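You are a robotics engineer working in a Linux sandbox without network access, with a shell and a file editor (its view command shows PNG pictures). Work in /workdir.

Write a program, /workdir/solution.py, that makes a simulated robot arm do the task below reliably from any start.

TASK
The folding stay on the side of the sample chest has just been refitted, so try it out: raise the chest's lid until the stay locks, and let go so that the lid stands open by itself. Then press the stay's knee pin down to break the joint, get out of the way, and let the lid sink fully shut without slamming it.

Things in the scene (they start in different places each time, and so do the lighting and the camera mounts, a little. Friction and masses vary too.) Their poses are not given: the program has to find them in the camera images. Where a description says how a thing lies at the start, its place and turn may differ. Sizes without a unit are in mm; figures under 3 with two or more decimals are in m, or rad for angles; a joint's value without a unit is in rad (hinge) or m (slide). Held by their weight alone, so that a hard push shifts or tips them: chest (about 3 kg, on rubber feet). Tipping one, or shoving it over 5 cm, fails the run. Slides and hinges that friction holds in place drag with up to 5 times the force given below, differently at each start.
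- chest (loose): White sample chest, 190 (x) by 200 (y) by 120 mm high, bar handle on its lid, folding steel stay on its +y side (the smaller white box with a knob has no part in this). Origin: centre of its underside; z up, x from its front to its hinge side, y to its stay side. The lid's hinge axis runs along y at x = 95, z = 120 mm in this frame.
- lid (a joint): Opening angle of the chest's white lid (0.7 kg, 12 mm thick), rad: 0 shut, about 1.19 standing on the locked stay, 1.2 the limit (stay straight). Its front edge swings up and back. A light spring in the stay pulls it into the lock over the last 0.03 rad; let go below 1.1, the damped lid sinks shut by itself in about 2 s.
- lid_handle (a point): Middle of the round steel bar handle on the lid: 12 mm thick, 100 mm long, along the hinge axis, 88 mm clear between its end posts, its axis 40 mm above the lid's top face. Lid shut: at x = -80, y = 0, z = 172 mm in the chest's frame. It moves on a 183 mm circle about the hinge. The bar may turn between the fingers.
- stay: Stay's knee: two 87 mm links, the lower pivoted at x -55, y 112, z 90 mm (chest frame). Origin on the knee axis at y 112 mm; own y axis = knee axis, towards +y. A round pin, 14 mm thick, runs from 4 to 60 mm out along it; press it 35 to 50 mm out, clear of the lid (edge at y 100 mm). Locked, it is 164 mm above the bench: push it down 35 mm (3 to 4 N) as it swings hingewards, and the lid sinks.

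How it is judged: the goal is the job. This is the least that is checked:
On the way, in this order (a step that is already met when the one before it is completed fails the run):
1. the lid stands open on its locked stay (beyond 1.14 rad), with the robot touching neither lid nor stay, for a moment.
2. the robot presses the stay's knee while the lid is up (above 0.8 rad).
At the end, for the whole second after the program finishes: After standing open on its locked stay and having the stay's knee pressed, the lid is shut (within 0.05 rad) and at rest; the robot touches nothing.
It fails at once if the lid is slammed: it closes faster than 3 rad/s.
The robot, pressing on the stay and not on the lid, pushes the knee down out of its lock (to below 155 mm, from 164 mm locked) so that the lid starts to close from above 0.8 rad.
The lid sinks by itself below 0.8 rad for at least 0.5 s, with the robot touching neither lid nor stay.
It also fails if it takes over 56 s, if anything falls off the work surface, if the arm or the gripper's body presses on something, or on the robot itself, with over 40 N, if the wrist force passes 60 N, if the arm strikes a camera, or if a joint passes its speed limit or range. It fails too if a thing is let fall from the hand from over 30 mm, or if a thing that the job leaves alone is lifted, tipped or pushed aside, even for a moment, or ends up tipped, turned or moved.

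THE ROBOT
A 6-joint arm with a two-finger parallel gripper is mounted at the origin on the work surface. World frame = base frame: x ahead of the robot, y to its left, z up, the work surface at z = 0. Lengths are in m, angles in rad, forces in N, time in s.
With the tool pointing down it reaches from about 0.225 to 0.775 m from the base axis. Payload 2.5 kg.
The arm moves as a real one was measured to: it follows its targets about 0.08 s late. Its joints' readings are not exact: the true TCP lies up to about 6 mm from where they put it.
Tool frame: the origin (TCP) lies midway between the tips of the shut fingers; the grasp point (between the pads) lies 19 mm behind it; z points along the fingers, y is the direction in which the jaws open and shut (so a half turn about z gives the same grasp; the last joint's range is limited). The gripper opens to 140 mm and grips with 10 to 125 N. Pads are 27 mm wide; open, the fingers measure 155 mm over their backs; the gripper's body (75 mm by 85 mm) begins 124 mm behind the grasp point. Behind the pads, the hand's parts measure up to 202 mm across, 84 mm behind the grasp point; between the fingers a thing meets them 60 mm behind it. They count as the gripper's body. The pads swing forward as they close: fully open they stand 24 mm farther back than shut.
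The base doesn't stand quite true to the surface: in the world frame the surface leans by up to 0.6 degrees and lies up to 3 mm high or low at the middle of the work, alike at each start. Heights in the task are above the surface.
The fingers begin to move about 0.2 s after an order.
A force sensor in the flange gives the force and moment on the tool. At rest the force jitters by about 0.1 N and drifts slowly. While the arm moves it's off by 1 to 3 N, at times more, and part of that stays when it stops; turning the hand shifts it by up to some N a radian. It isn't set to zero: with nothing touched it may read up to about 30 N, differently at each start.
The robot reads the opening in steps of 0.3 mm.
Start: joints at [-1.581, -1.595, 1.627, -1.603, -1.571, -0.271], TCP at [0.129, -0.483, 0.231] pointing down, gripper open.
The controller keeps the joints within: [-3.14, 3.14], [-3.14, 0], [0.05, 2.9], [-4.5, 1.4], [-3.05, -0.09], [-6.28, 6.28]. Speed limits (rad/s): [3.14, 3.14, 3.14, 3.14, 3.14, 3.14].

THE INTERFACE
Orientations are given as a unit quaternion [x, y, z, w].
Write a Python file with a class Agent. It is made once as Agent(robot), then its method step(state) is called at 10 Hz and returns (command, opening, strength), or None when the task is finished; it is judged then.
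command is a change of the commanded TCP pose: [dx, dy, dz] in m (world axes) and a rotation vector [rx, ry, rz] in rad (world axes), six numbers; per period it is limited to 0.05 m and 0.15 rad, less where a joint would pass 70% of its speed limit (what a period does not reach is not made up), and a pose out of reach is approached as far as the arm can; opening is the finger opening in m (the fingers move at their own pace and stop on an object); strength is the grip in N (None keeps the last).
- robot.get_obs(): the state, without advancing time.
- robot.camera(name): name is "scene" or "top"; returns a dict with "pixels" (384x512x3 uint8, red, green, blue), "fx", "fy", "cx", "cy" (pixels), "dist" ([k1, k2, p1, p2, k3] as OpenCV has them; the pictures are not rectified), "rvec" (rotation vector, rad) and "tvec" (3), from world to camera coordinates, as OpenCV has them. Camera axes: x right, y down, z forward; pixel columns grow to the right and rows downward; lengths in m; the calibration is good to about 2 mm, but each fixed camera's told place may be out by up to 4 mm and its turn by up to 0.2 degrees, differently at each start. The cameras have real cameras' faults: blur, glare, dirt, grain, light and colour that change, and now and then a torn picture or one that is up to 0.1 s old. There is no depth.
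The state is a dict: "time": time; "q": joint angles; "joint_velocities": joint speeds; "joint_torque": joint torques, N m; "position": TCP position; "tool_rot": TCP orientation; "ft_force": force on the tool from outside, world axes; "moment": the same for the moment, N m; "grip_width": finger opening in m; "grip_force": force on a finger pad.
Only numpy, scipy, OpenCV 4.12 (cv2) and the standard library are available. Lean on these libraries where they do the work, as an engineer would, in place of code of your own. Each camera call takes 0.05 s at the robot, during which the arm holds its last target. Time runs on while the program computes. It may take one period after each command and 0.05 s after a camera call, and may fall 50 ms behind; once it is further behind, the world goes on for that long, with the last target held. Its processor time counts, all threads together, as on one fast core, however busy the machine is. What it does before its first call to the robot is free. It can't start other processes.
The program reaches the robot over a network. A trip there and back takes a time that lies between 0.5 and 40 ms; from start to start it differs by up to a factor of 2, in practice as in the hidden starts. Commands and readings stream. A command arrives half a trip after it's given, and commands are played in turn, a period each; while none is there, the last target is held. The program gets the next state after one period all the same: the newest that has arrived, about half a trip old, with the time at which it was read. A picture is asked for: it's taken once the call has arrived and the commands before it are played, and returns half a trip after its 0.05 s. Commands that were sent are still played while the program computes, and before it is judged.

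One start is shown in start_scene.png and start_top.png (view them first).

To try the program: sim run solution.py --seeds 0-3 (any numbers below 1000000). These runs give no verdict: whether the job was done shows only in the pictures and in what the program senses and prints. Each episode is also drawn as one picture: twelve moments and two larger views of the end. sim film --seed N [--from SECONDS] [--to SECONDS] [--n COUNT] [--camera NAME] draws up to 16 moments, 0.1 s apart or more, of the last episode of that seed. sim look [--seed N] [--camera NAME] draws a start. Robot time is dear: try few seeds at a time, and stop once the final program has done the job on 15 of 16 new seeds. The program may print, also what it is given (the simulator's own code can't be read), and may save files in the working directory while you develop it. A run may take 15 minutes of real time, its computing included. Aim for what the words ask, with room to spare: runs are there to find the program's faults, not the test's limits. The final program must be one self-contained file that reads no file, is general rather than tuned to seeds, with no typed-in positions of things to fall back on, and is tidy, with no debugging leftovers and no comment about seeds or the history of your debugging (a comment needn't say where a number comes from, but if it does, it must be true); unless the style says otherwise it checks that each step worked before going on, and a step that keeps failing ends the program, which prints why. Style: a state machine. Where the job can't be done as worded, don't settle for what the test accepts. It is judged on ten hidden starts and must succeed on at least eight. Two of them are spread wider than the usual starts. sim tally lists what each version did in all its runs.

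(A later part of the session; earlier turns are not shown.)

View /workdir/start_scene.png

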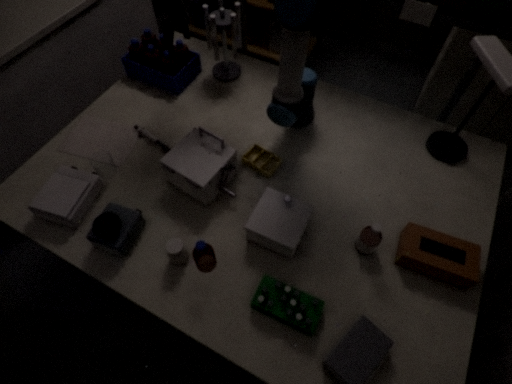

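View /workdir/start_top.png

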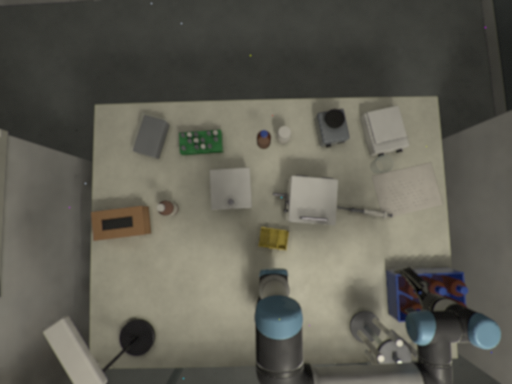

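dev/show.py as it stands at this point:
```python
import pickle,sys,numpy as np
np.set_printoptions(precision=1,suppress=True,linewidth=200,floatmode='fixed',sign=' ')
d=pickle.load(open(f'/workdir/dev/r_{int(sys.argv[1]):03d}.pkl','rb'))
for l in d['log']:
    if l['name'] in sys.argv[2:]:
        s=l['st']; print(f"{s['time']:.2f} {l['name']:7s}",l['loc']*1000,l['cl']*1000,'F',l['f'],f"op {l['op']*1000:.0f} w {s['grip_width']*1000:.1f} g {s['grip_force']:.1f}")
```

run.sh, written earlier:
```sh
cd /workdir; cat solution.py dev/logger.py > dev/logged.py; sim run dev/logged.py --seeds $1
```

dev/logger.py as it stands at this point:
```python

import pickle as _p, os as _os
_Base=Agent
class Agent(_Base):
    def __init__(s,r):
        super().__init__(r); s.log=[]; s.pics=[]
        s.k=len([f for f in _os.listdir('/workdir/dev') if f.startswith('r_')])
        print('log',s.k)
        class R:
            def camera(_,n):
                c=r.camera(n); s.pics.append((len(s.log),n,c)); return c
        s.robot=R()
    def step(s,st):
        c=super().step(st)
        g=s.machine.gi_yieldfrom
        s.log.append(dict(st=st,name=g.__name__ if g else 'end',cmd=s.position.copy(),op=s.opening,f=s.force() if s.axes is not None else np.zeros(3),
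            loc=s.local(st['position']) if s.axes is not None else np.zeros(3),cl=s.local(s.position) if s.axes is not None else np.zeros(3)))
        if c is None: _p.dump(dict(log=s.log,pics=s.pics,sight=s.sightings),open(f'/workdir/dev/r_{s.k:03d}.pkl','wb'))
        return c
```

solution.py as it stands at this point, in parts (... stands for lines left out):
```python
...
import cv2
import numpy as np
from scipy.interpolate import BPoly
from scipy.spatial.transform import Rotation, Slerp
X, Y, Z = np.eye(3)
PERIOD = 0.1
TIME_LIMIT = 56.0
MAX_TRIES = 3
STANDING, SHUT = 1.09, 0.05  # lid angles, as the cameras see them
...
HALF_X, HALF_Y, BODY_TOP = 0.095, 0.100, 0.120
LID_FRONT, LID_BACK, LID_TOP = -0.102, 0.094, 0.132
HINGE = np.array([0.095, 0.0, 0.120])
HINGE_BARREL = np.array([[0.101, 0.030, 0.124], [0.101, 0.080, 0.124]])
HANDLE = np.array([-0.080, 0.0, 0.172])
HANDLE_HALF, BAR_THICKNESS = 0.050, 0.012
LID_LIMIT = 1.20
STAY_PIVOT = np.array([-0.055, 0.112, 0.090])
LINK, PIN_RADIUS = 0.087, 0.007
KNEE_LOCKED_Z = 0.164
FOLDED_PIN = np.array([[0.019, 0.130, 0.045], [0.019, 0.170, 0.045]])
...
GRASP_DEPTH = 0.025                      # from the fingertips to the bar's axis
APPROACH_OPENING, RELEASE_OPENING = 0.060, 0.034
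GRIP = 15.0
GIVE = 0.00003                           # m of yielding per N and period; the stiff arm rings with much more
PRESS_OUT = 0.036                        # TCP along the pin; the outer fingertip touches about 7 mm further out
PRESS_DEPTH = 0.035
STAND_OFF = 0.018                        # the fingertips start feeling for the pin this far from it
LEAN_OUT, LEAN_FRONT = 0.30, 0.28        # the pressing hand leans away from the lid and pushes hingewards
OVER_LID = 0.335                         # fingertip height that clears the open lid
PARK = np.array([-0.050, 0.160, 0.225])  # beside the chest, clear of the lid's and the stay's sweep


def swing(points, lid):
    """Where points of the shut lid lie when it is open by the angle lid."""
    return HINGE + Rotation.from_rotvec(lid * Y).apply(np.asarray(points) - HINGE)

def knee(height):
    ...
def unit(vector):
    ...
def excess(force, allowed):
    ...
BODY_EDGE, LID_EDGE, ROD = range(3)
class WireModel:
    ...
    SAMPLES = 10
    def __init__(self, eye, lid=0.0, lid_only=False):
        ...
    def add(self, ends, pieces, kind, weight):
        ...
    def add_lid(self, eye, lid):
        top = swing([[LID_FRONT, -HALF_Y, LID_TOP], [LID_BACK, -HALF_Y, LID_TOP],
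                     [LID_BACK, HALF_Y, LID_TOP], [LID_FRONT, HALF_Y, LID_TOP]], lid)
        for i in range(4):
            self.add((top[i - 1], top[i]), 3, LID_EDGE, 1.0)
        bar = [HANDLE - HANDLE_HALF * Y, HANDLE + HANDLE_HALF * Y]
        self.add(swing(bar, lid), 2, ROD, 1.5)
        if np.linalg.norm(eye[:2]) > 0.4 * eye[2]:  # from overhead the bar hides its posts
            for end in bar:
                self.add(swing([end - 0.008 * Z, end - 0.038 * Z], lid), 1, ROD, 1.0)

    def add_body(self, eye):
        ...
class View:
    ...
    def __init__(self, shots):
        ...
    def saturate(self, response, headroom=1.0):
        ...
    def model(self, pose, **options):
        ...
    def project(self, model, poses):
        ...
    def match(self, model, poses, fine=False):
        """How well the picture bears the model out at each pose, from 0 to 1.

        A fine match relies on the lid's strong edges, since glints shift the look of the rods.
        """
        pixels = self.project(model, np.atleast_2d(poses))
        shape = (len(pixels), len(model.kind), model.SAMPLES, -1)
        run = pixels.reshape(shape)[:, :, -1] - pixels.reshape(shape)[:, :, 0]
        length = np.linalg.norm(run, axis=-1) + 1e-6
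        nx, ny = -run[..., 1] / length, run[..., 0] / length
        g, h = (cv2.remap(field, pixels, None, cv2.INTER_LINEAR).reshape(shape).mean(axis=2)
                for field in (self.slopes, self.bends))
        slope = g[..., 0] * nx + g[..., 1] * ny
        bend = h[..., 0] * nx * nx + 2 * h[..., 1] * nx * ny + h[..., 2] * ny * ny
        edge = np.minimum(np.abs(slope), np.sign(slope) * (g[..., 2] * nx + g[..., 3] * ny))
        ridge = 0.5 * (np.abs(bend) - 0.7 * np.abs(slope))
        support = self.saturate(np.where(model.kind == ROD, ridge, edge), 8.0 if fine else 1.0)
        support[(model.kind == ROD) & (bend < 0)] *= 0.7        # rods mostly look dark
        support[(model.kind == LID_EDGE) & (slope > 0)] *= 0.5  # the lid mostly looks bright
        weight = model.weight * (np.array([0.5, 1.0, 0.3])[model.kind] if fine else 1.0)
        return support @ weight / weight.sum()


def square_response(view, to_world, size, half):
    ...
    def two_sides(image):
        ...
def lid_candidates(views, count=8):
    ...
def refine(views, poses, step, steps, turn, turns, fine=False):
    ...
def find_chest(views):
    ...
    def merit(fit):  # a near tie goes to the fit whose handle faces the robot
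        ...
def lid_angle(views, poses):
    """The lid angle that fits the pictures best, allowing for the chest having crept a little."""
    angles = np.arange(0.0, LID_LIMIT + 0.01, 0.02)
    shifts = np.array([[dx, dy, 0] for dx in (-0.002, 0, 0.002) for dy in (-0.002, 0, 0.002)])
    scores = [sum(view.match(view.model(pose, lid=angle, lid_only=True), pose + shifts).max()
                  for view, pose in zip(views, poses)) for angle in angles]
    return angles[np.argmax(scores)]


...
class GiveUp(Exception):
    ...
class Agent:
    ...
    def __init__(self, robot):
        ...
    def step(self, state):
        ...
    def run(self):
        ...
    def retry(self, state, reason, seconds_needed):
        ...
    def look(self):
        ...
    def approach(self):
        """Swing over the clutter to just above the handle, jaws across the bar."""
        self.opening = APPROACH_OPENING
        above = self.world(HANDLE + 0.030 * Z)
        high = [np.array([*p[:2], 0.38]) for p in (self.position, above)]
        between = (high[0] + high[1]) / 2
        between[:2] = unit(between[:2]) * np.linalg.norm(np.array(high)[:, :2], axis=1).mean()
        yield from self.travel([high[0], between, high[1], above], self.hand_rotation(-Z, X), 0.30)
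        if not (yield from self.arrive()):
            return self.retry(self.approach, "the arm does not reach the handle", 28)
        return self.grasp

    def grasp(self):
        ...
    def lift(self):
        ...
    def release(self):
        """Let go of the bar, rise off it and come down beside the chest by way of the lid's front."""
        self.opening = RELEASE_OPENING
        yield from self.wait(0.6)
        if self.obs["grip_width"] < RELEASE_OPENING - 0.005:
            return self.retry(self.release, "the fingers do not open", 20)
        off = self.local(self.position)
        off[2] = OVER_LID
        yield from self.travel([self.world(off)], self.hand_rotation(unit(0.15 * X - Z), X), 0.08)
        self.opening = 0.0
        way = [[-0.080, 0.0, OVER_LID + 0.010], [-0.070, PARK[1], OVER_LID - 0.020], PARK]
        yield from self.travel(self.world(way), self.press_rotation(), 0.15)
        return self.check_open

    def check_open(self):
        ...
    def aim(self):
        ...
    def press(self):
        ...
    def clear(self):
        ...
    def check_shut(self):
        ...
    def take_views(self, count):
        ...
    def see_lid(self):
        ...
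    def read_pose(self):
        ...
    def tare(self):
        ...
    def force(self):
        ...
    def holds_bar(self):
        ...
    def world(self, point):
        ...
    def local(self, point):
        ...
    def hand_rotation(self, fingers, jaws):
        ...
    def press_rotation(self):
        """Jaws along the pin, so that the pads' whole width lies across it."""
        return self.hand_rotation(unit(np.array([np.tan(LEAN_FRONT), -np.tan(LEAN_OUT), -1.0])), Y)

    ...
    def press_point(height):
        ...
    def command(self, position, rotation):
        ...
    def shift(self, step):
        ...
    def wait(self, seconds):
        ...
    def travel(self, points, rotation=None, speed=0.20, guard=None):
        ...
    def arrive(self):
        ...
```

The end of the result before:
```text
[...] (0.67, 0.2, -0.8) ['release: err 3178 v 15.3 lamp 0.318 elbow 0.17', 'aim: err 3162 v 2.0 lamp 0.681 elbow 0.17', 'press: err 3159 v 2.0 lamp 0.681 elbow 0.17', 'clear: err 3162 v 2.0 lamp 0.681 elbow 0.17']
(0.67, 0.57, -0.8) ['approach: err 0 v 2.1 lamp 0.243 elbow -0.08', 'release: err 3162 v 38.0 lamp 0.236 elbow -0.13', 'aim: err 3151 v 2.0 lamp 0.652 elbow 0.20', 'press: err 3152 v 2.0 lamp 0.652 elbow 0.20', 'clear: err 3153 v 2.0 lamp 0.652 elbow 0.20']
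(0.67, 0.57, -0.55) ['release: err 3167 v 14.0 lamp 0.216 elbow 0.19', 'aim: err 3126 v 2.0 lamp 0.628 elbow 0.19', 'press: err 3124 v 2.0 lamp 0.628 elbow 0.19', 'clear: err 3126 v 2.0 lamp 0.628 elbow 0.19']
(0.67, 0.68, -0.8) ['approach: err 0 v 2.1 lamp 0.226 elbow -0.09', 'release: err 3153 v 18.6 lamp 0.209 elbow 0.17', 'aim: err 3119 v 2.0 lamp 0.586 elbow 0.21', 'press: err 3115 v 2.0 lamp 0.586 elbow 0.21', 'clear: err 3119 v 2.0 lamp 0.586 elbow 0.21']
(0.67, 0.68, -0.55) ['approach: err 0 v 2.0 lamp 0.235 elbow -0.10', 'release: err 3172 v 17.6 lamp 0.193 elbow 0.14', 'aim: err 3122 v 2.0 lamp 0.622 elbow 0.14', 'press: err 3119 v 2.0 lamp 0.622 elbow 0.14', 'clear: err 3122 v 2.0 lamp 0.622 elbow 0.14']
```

```bash
cd /workdir; python3 - <<'E'
s=open('solution.py').read()
def rep(a,b):
    global s
    assert a in s,a
    s=s.replace(a,b)
rep("way = [[-0.080, 0.0, OVER_LID + 0.010], [-0.070, PARK[1], OVER_LID - 0.020], PARK]","way = [[-0.070, 0.0, OVER_LID + 0.020], [-0.090, 0.050, PARK[2]], PARK]")
rep("PARK = np.array([-0.050, 0.160, 0.225])","PARK = np.array([-0.050, 0.155, 0.215])")
rep("self.hand_rotation(-Z, X), 0.30)","self.hand_rotation(-Z, X), 0.26)")
rep('''        """Jaws along the pin, so that the pads' whole width lies across it."""
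        return self.hand_rotation(unit(np.array([np.tan(LEAN_FRONT), -np.tan(LEAN_OUT), -1.0])), Y)
''','''        """Jaws along the pin, so that the pads' whole width lies across it; less lean at the end of the arm's reach."""
        wrist_reach = np.linalg.norm(self.world(PARK + 0.1 * Y - 0.1 * X)[:2])
        lean_out = np.interp(wrist_reach, [0.78, 0.84], [LEAN_OUT, 0.6 * LEAN_OUT])
        return self.hand_rotation(unit(np.array([np.tan(LEAN_FRONT), -np.tan(lean_out), -1.0])), Y)
''')
open('solution.py','w').write(s)
E
OMP_NUM_THREADS=1 python3 dev/sweep.py | cut -c1-120; python3 -c "
import numpy as np
from scipy.interpolate import BPoly
print(BPoly(np.array([[.081,0,.335],[-.07,0,.355],[-.09,.05,.215],[-.05,.155,.215]])[:,None],[0,1])(np.linspace(0,1,11)).round(3))"; bash dev/run.sh 4-5;python3 dev/show.py 2 lift press
```

```text
(0.47, -0.2, 0.6) ['release: err 0 v 1.3 lamp 0.152 elbow -0.28', 'aim: err 0 v 0.4 lamp 0.195 elbow -0.28', 'press: err
(0.47, -0.2, 0.8) ['aim: err 0 v 0.5 lamp 0.091 elbow -0.25', 'press: err 0 v 0.2 lamp 0.145 elbow -0.25', 'clear: err 0
(0.47, 0.2, 0.8) ['release: err 0 v 1.2 lamp 0.268 elbow -0.27', 'aim: err 0 v 0.3 lamp 0.314 elbow -0.27', 'clear: err 
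(0.47, 0.57, -0.8) ['approach: err 0 v 2.0 lamp 0.211 elbow -0.14']
(0.47, 0.68, -0.8) ['approach: err 0 v 2.0 lamp 0.204 elbow -0.15']
(0.47, 0.68, 0) ['release: err 0 v 0.6 lamp 0.058 elbow -0.04', 'aim: err 0 v 0.2 lamp 0.059 elbow 0.05', 'clear: err 0 
(0.51, -0.2, 0.6) ['release: err 0 v 1.3 lamp 0.178 elbow -0.25', 'aim: err 0 v 0.3 lamp 0.205 elbow -0.25', 'clear: err
(0.63, 0.57, -0.8) ['release: err 305 v 1.6 lamp 0.201 elbow 0.14', 'aim: err 378 v 1.9 lamp 0.218 elbow 0.29', 'clear: 
(0.63, 0.68, -0.8) ['release: err 3173 v 17.9 lamp 0.176 elbow 0.13', 'aim: err 3161 v 2.0 lamp 0.612 elbow 0.20', 'pres
(0.67, 0.57, -0.8) ['release: err 3171 v 17.7 lamp 0.206 elbow 0.18', 'aim: err 3171 v 2.0 lamp 0.620 elbow 0.25', 'pres
(0.67, 0.57, -0.55) ['release: err 4 v 1.2 lamp 0.189 elbow 0.17', 'clear: err 4 v 0.8 lamp 0.203 elbow 0.28']
(0.67, 0.68, -0.8) ['release: err 3170 v 17.8 lamp 0.181 elbow 0.17', 'aim: err 3170 v 2.0 lamp 0.623 elbow 0.22', 'pres
(0.67, 0.68, -0.55) ['release: err 3174 v 10.0 lamp 0.165 elbow 0.16', 'aim: err 3171 v 2.0 lamp 0.524 elbow 0.17', 'pre
[[ 0.081  0.     0.335]
 [ 0.04   0.002  0.337]
 [ 0.006  0.006  0.33 ]
 [-0.021  0.014  0.318]
 [-0.042  0.024  0.301]
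 [-0.056  0.038  0.282]
 [-0.065  0.055  0.263]
 [-0.068  0.075  0.245]
 [-0.066  0.099  0.229]
 [-0.06   0.125  0.219]
 [-0.05   0.155  0.215]]
seed 4: ran (30.24 s, 0.99 s of it while the program computed)
  peaks (forces smoothed over 0.04 s; joint_speed as a share of its limit): {'wrist_N': 9.88, 'joint_speed': 0.52}
  printed:
    log 2
      0.0 s  look
             chest at (0.510, 0.122), turned -0.491 rad, match 0.68
      2.4 s  approach
      6.9 s  grasp
             bar gripped +5.8 mm from where it was seen
     10.2 s  lift
             stop felt at 1.207 rad
     16.1 s  release
     19.5 s  check_open
             lid seen at 1.12 rad
     19.8 s  aim
     21.9 s  press
             pin met after 18 mm
     25.0 s  clear
     25.8 s  check_shut
             lid seen at 0.00 rad
    done: the lid stood on its stay and has sunk shut
seed 5: ran (30.77 s, 1.07 s of it while the program computed)
  peaks (forces smoothed over 0.04 s; joint_speed as a share of its limit): {'wrist_N': 9.96, 'joint_speed': 0.46}
  printed:
    log 2
      0.0 s  look
             chest at (0.536, 0.308), turned -0.087 rad, match 0.72
      2.3 s  approach
      7.4 s  grasp
             bar gripped +3.1 mm from where it was seen
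     10.8 s  lift
             stop felt at 1.207 rad
     16.7 s  release
     20.1 s  check_open
             lid seen at 1.14 rad
     20.4 s  aim
     22.5 s  press
             pin met after 18 mm
     25.6 s  clear
     26.4 s  check_shut
             lid seen at 0.02 rad
    done: the lid stood on its stay and has sunk shut
seed 4 drawn, picture: /workdir/pics/film_20_4.png
seed 5 drawn, picture: /workdir/pics/film_20_5.png
2 run
10.81 lift    [-80.0  -0.1 147.1] [-79.7   0.0 147.9] F [-1.2 -1.5  1.1] op 0 w 11.1 g 15.0
10.91 lift    [-80.0  -0.1 147.2] [-79.2   0.0 149.7] F [-0.9 -1.3 -2.3] op 0 w 11.1 g 14.7
11.01 lift    [-79.9  -0.2 147.7] [-78.4   0.0 152.4] F [ 0.4 -0.5 -6.5] op 0 w 11.1 g 14.5
11.11 lift    [-79.4  -0.2 149.4] [-77.1   0.0 156.0] F [ 0.8 -0.2 -7.1] op 0 w 11.1 g 14.5
11.21 lift    [-78.6  -0.2 152.0] [-75.5   0.0 160.4] F [ 1.2 -1.2 -7.9] op 0 w 11.1 g 14.5
11.31 lift    [-77.4  -0.2 155.5] [-73.5   0.0 165.6] F [ 0.5  0.1 -8.6] op 0 w 11.1 g 14.5
11.41 lift    [-75.9  -0.2 159.9] [-71.3   0.0 170.8] F [-0.1 -0.3 -8.0] op 0 w 11.1 g 14.5
11.51 lift    [-73.9  -0.2 165.0] [-68.9   0.0 176.0] F [-1.1 -1.2 -7.8] op 0 w 11.1 g 14.6
11.61 lift    [-71.7  -0.2 170.2] [-66.4   0.0 181.0] F [-0.5 -0.3 -7.2] op 0 w 11.1 g 14.6
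11.71 lift    [-69.4  -0.2 175.3] [-63.8   0.0 186.0] F [-1.5 -1.8 -7.2] op 0 w 11.1 g 14.6
11.81 lift    [-66.9  -0.2 180.3] [-61.0   0.0 190.9] F [-2.5 -1.8 -8.2] op 0 w 11.1 g 14.6
11.91 lift    [-64.3  -0.2 185.3] [-58.1  -0.0 195.7] F [-1.2 -2.1 -8.1] op 0 w 11.1 g 14.6
12.01 lift    [-61.5  -0.2 190.2] [-55.0  -0.0 200.4] F [-1.5 -1.3 -7.6] op 0 w 11.1 g 14.6
12.11 lift    [-58.6  -0.2 195.0] [-51.8  -0.0 205.1] F [-1.2 -2.0 -6.9] op 0 w 11.1 g 14.6
12.21 lift    [-55.6  -0.2 199.7] [-48.5  -0.0 209.6] F [-1.8 -1.7 -5.7] op 0 w 11.1 g 14.6
12.31 lift    [-52.4  -0.2 204.4] [-45.1  -0.0 214.1] F [-3.8 -1.3 -7.0] op 0 w 11.1 g 14.6
12.41 lift    [-49.1  -0.2 208.9] [-41.5  -0.0 218.4] F [-2.7 -2.1 -6.4] op 0 w 11.1 g 14.6
12.51 lift    [-45.7  -0.2 213.3] [-37.8  -0.0 222.6] F [-3.6 -2.5 -6.9] op 0 w 11.1 g 14.6
12.61 lift    [-42.1  -0.3 217.7] [-34.0  -0.0 226.7] F [-3.6 -2.3 -5.9] op 0 w 11.1 g 14.6
12.71 lift    [-38.4  -0.3 221.9] [-30.1  -0.0 230.7] F [-4.2 -2.2 -7.3] op 0 w 11.1 g 14.6
12.81 lift    [-34.6  -0.3 226.0] [-26.1  -0.1 234.6] F [-3.4 -2.4 -6.3] op 0 w 11.1 g 14.6
12.91 lift    [-30.7  -0.3 230.0] [-21.9  -0.1 238.3] F [-3.1 -2.7 -7.0] op 0 w 11.1 g 14.6
13.01 lift    [-26.7  -0.3 233.9] [-17.6  -0.1 242.0] F [-4.7 -3.2 -6.0] op 0 w 11.1 g 14.6
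13.11 lift    [-22.5  -0.3 237.7] [-13.3  -0.1 245.4] F [-4.0 -2.7 -7.3] op 0 w 11.1 g 14.6
13.21 lift    [-18.2  -0.3 241.3] [ -8.8  -0.1 248.8] F [-3.5 -2.6 -6.3] op 0 w 11.1 g 14.6
13.31 lift    [-13.9  -0.3 244.8] [ -4.2  -0.2 252.0] F [-3.7 -2.4 -6.3] op 0 w 11.1 g 14.6
13.41 lift    [ -9.4  -0.4 248.2] [  0.4  -0.2 255.1] F [-4.7 -2.6 -4.8] op 0 w 11.1 g 14.7
13.51 lift    [ -4.8  -0.4 251.4] [  5.1  -0.2 258.1] F [-4.7 -3.3 -5.2] op 0 w 11.1 g 14.6
13.61 lift    [ -0.2  -0.4 254.5] [  9.9  -0.2 260.9] F [-4.3 -2.4 -4.2] op 0 w 11.1 g 14.6
13.71 lift    [  4.6  -0.4 257.5] [ 14.8  -0.2 263.5] F [-4.6 -2.1 -5.9] op 0 w 11.1 g 14.6
13.81 lift    [  9.4  -0.4 260.3] [ 19.8  -0.3 266.0] F [-3.6 -3.0 -5.2] op 0 w 11.1 g 14.6
13.91 lift    [ 14.2  -0.4 263.0] [ 24.8  -0.3 268.4] F [-4.3 -2.7 -4.4] op 0 w 11.1 g 14.6
14.01 lift    [ 19.2  -0.4 265.4] [ 29.9  -0.3 270.6] F [-3.5 -2.1 -4.3] op 0 w 11.1 g 14.6
14.11 lift    [ 24.3  -0.5 267.8] [ 35.0  -0.3 272.6] F [-4.9 -2.1 -5.1] op 0 w 11.1 g 14.6
14.21 lift    [ 29.4  -0.5 270.0] [ 40.3  -0.3 274.5] F [-3.2 -2.2 -5.0] op 0 w 11.1 g 14.6
14.31 lift    [ 34.5  -0.5 272.1] [ 45.5  -0.3 276.2] F [-3.2 -2.4 -4.9] op 0 w 11.1 g 14.6
14.41 lift    [ 39.7  -0.5 273.9] [ 50.8  -0.3 277.8] F [-3.5 -3.0 -4.3] op 0 w 11.1 g 14.6
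14.51 lift    [ 45.0  -0.5 275.7] [ 56.1  -0.4 279.2] F [-3.8 -2.8 -3.7] op 0 w 11.1 g 14.7
14.61 lift    [ 50.3  -0.6 277.3] [ 60.6  -0.4 280.2] F [-3.4 -2.3 -4.1] op 0 w 11.1 g 14.6
14.71 lift    [ 55.6  -0.6 278.7] [ 64.2  -0.4 281.0] F [-3.5 -3.2 -3.7] op 0 w 11.1 g 14.5
14.81 lift    [ 60.1  -0.6 279.8] [ 67.1  -0.5 281.5] F [-4.2 -3.6 -2.9] op 0 w 11.1 g 14.6
14.91 lift    [ 63.7  -0.6 280.6] [ 69.4  -0.5 282.0] F [-3.4 -3.2 -1.9] op 0 w 11.1 g 14.7
15.01 lift    [ 66.6  -0.6 281.2] [ 71.3  -0.5 282.3] F [-3.3 -2.3 -2.7] op 0 w 11.1 g 14.5
15.11 lift    [ 69.0  -0.7 281.6] [ 72.7  -0.5 282.5] F [-3.8 -2.2 -2.9] op 0 w 11.1 g 14.6
15.21 lift    [ 70.9  -0.7 281.9] [ 73.9  -0.5 282.7] F [-3.9 -2.5 -3.3] op 0 w 11.1 g 14.5
15.31 lift    [ 72.4  -0.7 282.2] [ 74.9  -0.5 282.8] F [-3.0 -2.2 -3.1] op 0 w 11.1 g 14.6
15.41 lift    [ 73.6  -0.7 282.4] [ 75.7  -0.5 282.9] F [-2.6 -2.3 -3.6] op 0 w 11.1 g 14.5
15.51 lift    [ 74.6  -0.7 282.5] [ 76.3  -0.5 282.9] F [-2.5 -2.3 -3.5] op 0 w 11.1 g 14.6
15.61 lift    [ 75.4  -0.7 282.6] [ 76.8  -0.5 283.0] F [-2.6 -2.1 -3.1] op 0 w 11.1 g 14.5
15.71 lift    [ 76.0  -0.7 282.7] [ 77.4  -0.6 283.0] F [-2.5 -2.6 -2.9] op 0 w 11.1 g 14.6
15.81 lift    [ 76.6  -0.7 282.8] [ 77.9  -0.6 283.1] F [-2.4 -2.1 -2.3] op 0 w 11.1 g 14.6
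15.91 lift    [ 77.1  -0.7 282.8] [ 78.5  -0.6 283.2] F [-3.0 -2.0 -1.3] op 0 w 11.1 g 14.6
16.01 lift    [ 77.7  -0.7 282.9] [ 79.0  -0.6 283.2] F [-2.6 -2.3 -2.3] op 0 w 11.1 g 14.6
16.11 lift    [ 78.2  -0.7 283.0] [ 79.5  -0.6 283.3] F [-2.6 -1.9 -2.3] op 0 w 11.1 g 14.6
16.21 lift    [ 78.8  -0.7 283.0] [ 80.1  -0.6 283.3] F [-1.9 -2.4 -2.5] op 0 w 11.1 g 14.6
16.31 lift    [ 79.4  -0.7 283.1] [ 80.6  -0.6 283.4] F [-1.4 -2.2 -2.5] op 0 w 11.1 g 14.6
16.41 lift    [ 79.9  -0.7 283.1] [ 81.2  -0.6 283.4] F [-1.2 -2.4 -2.7] op 0 w 11.1 g 14.6
16.51 lift    [ 80.5  -0.7 283.2] [ 81.7  -0.6 283.5] F [-3.6 -2.3 -1.3] op 0 w 11.1 g 14.7
16.61 lift    [ 80.5  -0.7 283.2] [ 80.2  -0.6 283.4] F [-6.0 -2.8 -1.5] op 0 w 11.1 g 14.8
22.51 press   [-16.8 153.1 190.2] [-16.8 153.1 190.2] F [-3.6 -1.9 -1.3] op 0 w 0.0 g 0.0
22.61 press   [-16.8 153.1 190.2] [-16.8 153.1 190.2] F [-3.6 -1.4 -1.3] op 0 w 0.0 g 0.0
22.71 press   [-16.8 153.2 190.2] [-16.8 153.1 190.2] F [-3.7 -1.6 -1.3] op 0 w 0.0 g 0.0
22.81 press   [-16.8 153.1 190.2] [-16.8 153.1 190.2] F [-3.5 -1.5 -1.2] op 0 w 0.0 g 0.0
22.91 press   [-16.8 153.1 190.2] [-16.8 153.1 190.2] F [-3.6 -1.6 -1.4] op 0 w 0.0 g 0.0
23.01 press   [-16.8 153.1 190.2] [-16.4 152.7 188.8] F [-0.1  0.0 -0.0] op 0 w 0.0 g 0.0
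23.11 press   [-16.7 153.1 190.0] [-16.0 152.3 187.4] F [ 0.0 -0.0 -0.2] op 0 w 0.0 g 0.0
23.21 press   [-16.4 152.7 188.9] [-15.6 151.8 186.0] F [-0.1 -0.0  0.1] op 0 w 0.0 g 0.0
23.31 press   [-16.0 152.3 187.5] [-15.2 151.4 184.7] F [-1.4  0.1 -0.6] op 0 w 0.0 g 0.0
23.41 press   [-15.6 151.9 186.1] [-14.8 151.0 183.3] F [-0.0 -0.3  0.2] op 0 w 0.0 g 0.0
23.51 press   [-15.2 151.4 184.7] [-14.4 150.6 181.9] F [-0.3 -0.0 -0.2] op 0 w 0.0 g 0.0
23.61 press   [-14.8 151.0 183.3] [-14.0 150.1 180.5] F [-0.8 -0.9 -1.2] op 0 w 0.0 g 0.0
23.71 press   [-14.4 150.6 181.9] [-13.6 149.7 179.1] F [-1.0 -0.5 -0.5] op 0 w 0.0 g 0.0
23.81 press   [-14.0 150.1 180.6] [-13.2 149.3 177.8] F [ 0.0 -1.4 -1.0] op 0 w 0.0 g 0.0
23.91 press   [-13.6 149.7 179.2] [-12.8 148.9 176.4] F [ 0.0 -0.2 -0.1] op 0 w 0.0 g 0.0
24.01 press   [-13.2 149.3 177.8] [-12.4 148.4 175.0] F [-0.6 -0.4 -0.1] op 0 w 0.0 g 0.0
24.11 press   [-12.8 148.9 176.4] [-12.0 148.0 173.6] F [-0.2 -0.9 -0.4] op 0 w 0.0 g 0.0
24.21 press   [-12.3 148.6 175.3] [ -8.2 148.0 171.1] F [ 0.1  1.1  3.0] op 0 w 0.0 g 1.4
24.31 press   [-11.2 148.5 174.2] [ -4.8 148.0 168.6] F [ 0.8  2.4  3.8] op 0 w 0.0 g 1.7
24.41 press   [ -8.0 148.4 171.8] [ -1.7 148.0 166.1] F [ 0.6  2.6  2.6] op 0 w 0.0 g 1.3
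24.51 press   [ -4.7 148.3 169.0] [   1.2  148.0  163.6] F [-0.5  0.7  0.5] op 0 w 0.0 g 0.6
24.61 press   [ -1.7 148.2 166.3] [   3.8  148.0  161.1] F [-0.1  0.5 -0.3] op 0 w 0.0 g 0.3
24.71 press   [   1.1  148.1  163.7] [   6.2  148.0  158.6] F [-0.7  0.3 -0.1] op 0 w 0.0 g 0.2
24.81 press   [   3.7  148.0  161.1] [   8.4  148.0  156.1] F [ 0.2 -0.8 -0.1] op 0 w -0.0 g 0.1
24.91 press   [   6.1  148.0  158.6] [  10.4  148.0  153.6] F [ 0.0 -0.1 -0.8] op 0 w -0.0 g 0.1
25.01 press   [   8.4  148.0  156.1] [  12.4  148.0  151.1] F [-0.4 -0.0  0.1] op 0 w 0.0 g 0.0
25.11 press   [  10.4  148.0  153.7] [  14.1  148.0  148.6] F [ 1.2 -0.7 -0.0] op 0 w 0.0 g 0.0
25.21 press   [  12.4  148.0  151.1] [  15.8  148.0  146.1] F [ 0.4 -0.9 -0.5] op 0 w 0.0 g 0.0
25.31 press   [  14.1  148.0  148.6] [  17.3  148.0  143.6] F [-0.3 -0.4 -0.7] op 0 w 0.0 g 0.0
25.41 press   [  15.8  148.0  146.1] [  18.7  148.0  141.1] F [-0.4  0.1  0.2] op 0 w 0.0 g 0.0
25.51 press   [  17.3  148.0  143.6] [  20.0  148.0  138.6] F [ 0.1 -0.4 -0.2] op 0 w 0.0 g 0.0
```

```bash
cd /workdir; sed -i "s|s.k=len.*|s.k=None|; /print('log',s.k)/d; s|if c is None: _p.dump|if c is None:\n            s.k=int(abs(s.sightings[0,1])*1e4)%1000*1000+int(st['time']*10); print('log',s.k); _p.dump|" dev/logger.py
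cat > dev/lid.py <<'E'
import sys,pickle,glob,itertools; sys.path.insert(0,'.')
from solution import *
out=[]
for f in sys.argv[1:]:
    d=pickle.load(open(f,'rb'))
    gs=[list(g) for _,g in itertools.groupby(d['pics'],key=lambda p:p[0])]
    res=[]
    for gi,g in enumerate(gs[1:]):
        vs=[View([p[2] for p in g if p[1]==n]) for n in('scene','top')]
        res.append(round(float(lid_angle(vs,d['sight'])),2))
        ang=np.arange(0,1.3,.02)
        plot=np.zeros((330,330,3),'uint8')
        sh=np.array([[dx, dy, 0] for dx in (-0.002, 0, 0.002) for dy in (-0.002, 0, 0.002)])
        for v,q,col in zip(vs,d['sight'],((0,255,0),(0,0,255))):
            sc=[v.match(v.model(q,lid=a,lid_only=True),q+sh).max() for a in ang]
            cv2.polylines(plot,[np.c_[ang*250,330-330*np.array(sc)].astype('int32')],False,col)
            uv=v.project(v.model(q,lid=1.19 if gi==0 else 0,lid_only=True),q[None])[0]; c=uv.mean(0).astype(int); r=55
            a=v.image[c[1]-r:c[1]+r,c[0]-r:c[0]+r]
            a=cv2.cvtColor(cv2.resize(cv2.normalize(a,None,0,255,cv2.NORM_MINMAX).astype('uint8'),None,fx=3,fy=3,interpolation=cv2.INTER_CUBIC),cv2.COLOR_GRAY2BGR)
            for u in uv[::3]:
                x,y=np.round((u-c+r+.5)*3-.5).astype(int); cv2.circle(a,(x,y),1,(0,0,255),-1)
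            out.append(a)
        cv2.line(plot,(297,0),(297,330),(99,99,99));out.append(plot)
    print(f,res)
while len(out)%6: out.append(out[0]*0)
cv2.imwrite('dev/t.png',np.vstack([np.hstack(out[i:i+6]) for i in range(0,len(out),6)]))
E
python3 dev/lid.py dev/r_001.pkl dev/r_002.pkl
```

View /workdir/dev/t.png

```text
dev/r_001.pkl [1.16, 0.02]
dev/r_002.pkl [1.14, 0.02]
```

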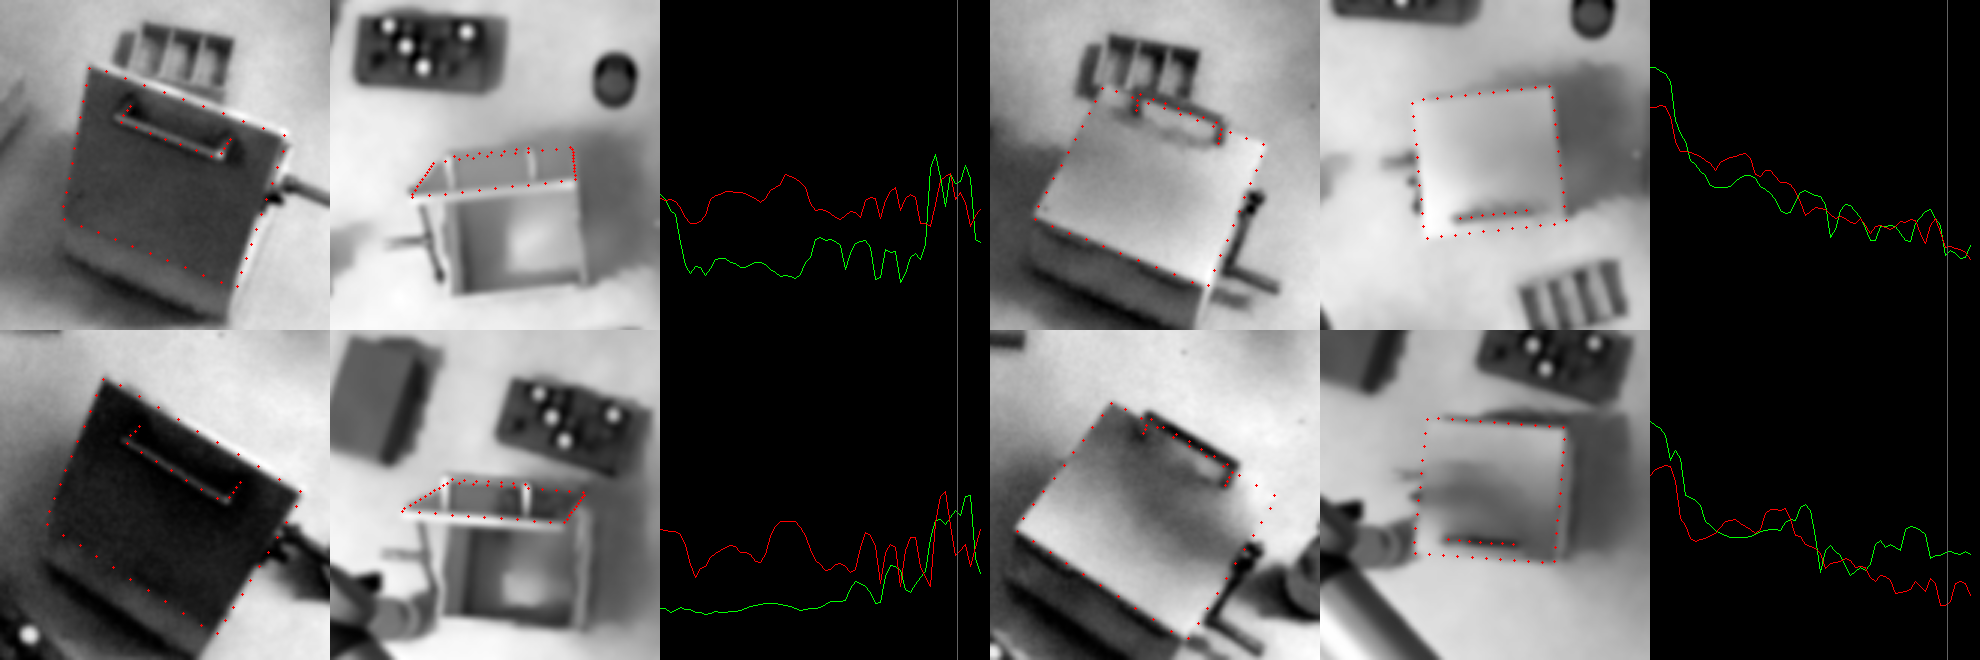

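```bash
cd /workdir; python3 - <<'E'
s=open('solution.py').read()
def rep(a,b):
    global s
    assert a in s,a
    s=s.replace(a,b)
rep('''        for i in range(4):
            self.add((top[i - 1], top[i]), 3, LID_EDGE, 1.0)
''','''        if lid < 0.7:
            for i in range(4):
                self.add((top[i - 1], top[i]), 3, BRIGHT_EDGE, 1.0)
        else:  # raised, it is the lid's front rim that faces the light
            self.add(top[[0, 3]], 3, BRIGHT_EDGE, 1.5)
            self.add(swing([[LID_FRONT, HALF_Y, BODY_TOP], [LID_FRONT, -HALF_Y, BODY_TOP]], lid), 3, BRIGHT_EDGE, 0.7)
            self.add(top[:2], 3, PLAIN_EDGE, 1.0)
            self.add(top[2:], 3, PLAIN_EDGE, 1.0)
''')
s=s.replace("LID_EDGE","BRIGHT_EDGE").replace("BODY_EDGE","PLAIN_EDGE")
rep("PLAIN_EDGE, BRIGHT_EDGE, ROD = range(3)","PLAIN_EDGE, BRIGHT_EDGE, ROD = range(3)  # a bright edge runs anticlockwise round a face that is usually well lit")
rep("*= 0.7        # rods mostly look dark","*= 0.7  # rods mostly look dark")
rep("*= 0.5  # the lid mostly looks bright","*= 0.5")
rep("np.arange(0.0, LID_LIMIT + 0.01, 0.02)","np.arange(0.0, LID_LIMIT + 0.03, 0.02)")
open('solution.py','w').write(s)
E
bash dev/run.sh 6-13;  python3 dev/lid.py dev/r_*.pkl 2>&1 | tail -12; python3 dev/lid.py $(ls -t dev/r_*.pkl | head -6)
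```

View /workdir/dev/t.png

```text
seed 6: ran (28.52 s, 0.89 s of it while the program computed)
  peaks (forces smoothed over 0.04 s; joint_speed as a share of its limit): {'wrist_N': 13.97, 'joint_speed': 0.47}
  printed:
      0.0 s  look
             chest at (0.540, -0.184), turned -0.457 rad, match 0.67
      2.3 s  approach
      5.0 s  grasp
             bar gripped +0.8 mm from where it was seen
      8.6 s  lift
             stop felt at 1.204 rad
     14.4 s  release
     17.8 s  check_open
             lid seen at 1.16 rad
     18.1 s  aim
     20.2 s  press
             pin met after 16 mm
     23.2 s  clear
     24.0 s  check_shut
             lid seen at 0.00 rad
    done: the lid stood on its stay and has sunk shut
    log 842271
seed 7: ran (28.51 s, 0.85 s of it while the program computed)
  peaks (forces smoothed over 0.04 s; joint_speed as a share of its limit): {'wrist_N': 12.95, 'joint_speed': 0.44}
  printed:
      0.0 s  look
             chest at (0.538, -0.129), turned -0.313 rad, match 0.68
      2.3 s  approach
      5.1 s  grasp
             bar gripped +4.1 mm from where it was seen
      8.4 s  lift
             stop felt at 1.204 rad
     14.2 s  release
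     17.6 s  check_open
             lid seen at 1.20 rad
     17.9 s  aim
     20.1 s  press
             pin met after 18 mm
     23.2 s  clear
     24.0 s  check_shut
             lid seen at 0.00 rad
    done: the lid stood on its stay and has sunk shut
    log 294271
seed 8: ran (30.92 s, 0.92 s of it while the program computed)
  peaks (forces smoothed over 0.04 s; joint_speed as a share of its limit): {'wrist_N': 6.77, 'joint_speed': 0.44}
  printed:
      0.0 s  look
             chest at (0.572, 0.183), turned -0.038 rad, match 0.66
      2.4 s  approach
      7.1 s  grasp
             bar gripped +0.7 mm from where it was seen
     10.6 s  lift
             stop felt at 1.204 rad
     16.4 s  release
     19.8 s  check_open
             lid seen at 1.18 rad
     20.1 s  aim
     22.4 s  press
             pin met after 18 mm
     25.5 s  clear
     26.3 s  check_shut
             lid seen at 0.00 rad
    done: the lid stood on its stay and has sunk shut
    log 828295
seed 9: ran (28.62 s, 0.93 s of it while the program computed)
  peaks (forces smoothed over 0.04 s; joint_speed as a share of its limit): {'wrist_N': 8.64, 'joint_speed': 0.36}
  printed:
      0.0 s  look
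             chest at (0.562, -0.158), turned -0.022 rad, match 0.72
      2.3 s  approach
      5.1 s  grasp
             bar gripped +0.9 mm from where it was seen
      8.6 s  lift
             stop felt at 1.207 rad
     14.5 s  release
     17.9 s  check_open
             lid seen at 1.18 rad
     18.2 s  aim
     20.4 s  press
             pin met after 16 mm
     23.4 s  clear
     24.1 s  check_shut
             lid seen at 0.00 rad
    done: the lid stood on its stay and has sunk shut
    log 572272
seed 10: ran (30.82 s, 0.92 s of it while the program computed)
  peaks (forces smoothed over 0.04 s; joint_speed as a share of its limit): {'wrist_N': 12.57, 'joint_speed': 0.5}
  printed:
      0.0 s  look
             chest at (0.475, 0.174), turned -0.156 rad, match 0.76
      2.4 s  approach
      6.9 s  grasp
             bar gripped +1.0 mm from where it was seen
     10.5 s  lift
             stop felt at 1.207 rad
     16.4 s  release
     19.8 s  check_open
             lid seen at 1.22 rad
     20.1 s  aim
     22.4 s  press
             pin met after 16 mm
     25.4 s  clear
     26.2 s  check_shut
             lid seen at 0.00 rad
    done: the lid stood on its stay and has sunk shut
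    log 753294
seed 11: ran (28.65 s, 1.07 s of it while the program computed)
  peaks (forces smoothed over 0.04 s; joint_speed as a share of its limit): {'wrist_N': 12.86, 'joint_speed': 0.35}
  printed:
      0.0 s  look
             chest at (0.610, -0.127), turned 0.105 rad, match 0.69
      2.4 s  approach
      5.2 s  grasp
             bar gripped +4.2 mm from where it was seen
      8.7 s  lift
             stop felt at 1.204 rad
     14.4 s  release
     17.9 s  check_open
             lid seen at 1.20 rad
     18.1 s  aim
     20.3 s  press
             pin met after 16 mm
     23.3 s  clear
     24.1 s  check_shut
             lid seen at 0.00 rad
    done: the lid stood on its stay and has sunk shut
    log 277273
seed 12: ran (30.91 s, 0.91 s of it while the program computed)
  peaks (forces smoothed over 0.04 s; joint_speed as a share of its limit): {'wrist_N': 10.96, 'joint_speed': 0.46}
  printed:
      0.0 s  look
             chest at (0.446, 0.287), turned 0.262 rad, match 0.77
      2.4 s  approach
      7.2 s  grasp
             bar gripped +1.1 mm from where it was seen
     10.7 s  lift
             stop felt at 1.204 rad
     16.5 s  release
     19.9 s  check_open
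             lid seen at 1.18 rad
     20.2 s  aim
     22.5 s  press
             pin met after 16 mm
     25.5 s  clear
     26.3 s  check_shut
             lid seen at 0.00 rad
    done: the lid stood on its stay and has sunk shut
    log 875295
seed 13: ran (28.97 s, 0.97 s of it while the program computed)
  peaks (forces smoothed over 0.04 s; joint_speed as a share of its limit): {'wrist_N': 10.76, 'joint_speed': 0.35}
  printed:
      0.0 s  look
             chest at (0.566, -0.165), turned 0.296 rad, match 0.68
      2.4 s  approach
      5.1 s  grasp
             bar gripped +1.0 mm from where it was seen
      8.6 s  lift
             stop felt at 1.207 rad
     14.5 s  release
     17.9 s  check_open
             lid seen at 1.20 rad
     18.2 s  aim
     20.6 s  press
             pin met after 16 mm
     23.6 s  clear
     24.4 s  check_shut
             lid seen at 0.02 rad
    done: the lid stood on its stay and has sunk shut
    log 657276
seed 6 drawn, picture: /workdir/pics/film_28_6.png
seed 7 drawn, picture: /workdir/pics/film_28_7.png
seed 8 drawn, picture: /workdir/pics/film_28_8.png
seed 9 drawn, picture: /workdir/pics/film_28_9.png
seed 10 drawn, picture: /workdir/pics/film_28_10.png
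seed 11 drawn, picture: /workdir/pics/film_28_11.png
seed 12 drawn, picture: /workdir/pics/film_28_12.png
seed 13 drawn, picture: /workdir/pics/film_28_13.png
8 run
dev/r_000.pkl [0.04]
dev/r_001.pkl [1.18, 0.02]
dev/r_002.pkl [1.22, 0.02]
dev/r_277273.pkl [1.2, 0.0]
dev/r_294271.pkl [1.2, 0.0]
dev/r_572272.pkl [1.18, 0.0]
dev/r_657276.pkl [1.2, 0.02]
dev/r_753294.pkl [1.22, 0.0]
dev/r_828295.pkl [1.18, 0.0]
dev/r_842271.pkl [1.16, 0.0]
dev/r_875295.pkl [1.18, 0.0]
dev/r_753294.pkl [1.22, 0.0]
dev/r_875295.pkl [1.18, 0.0]
dev/r_657276.pkl [1.2, 0.02]
dev/r_277273.pkl [1.2, 0.0]
dev/r_572272.pkl [1.18, 0.0]
dev/r_828295.pkl [1.18, 0.0]
```

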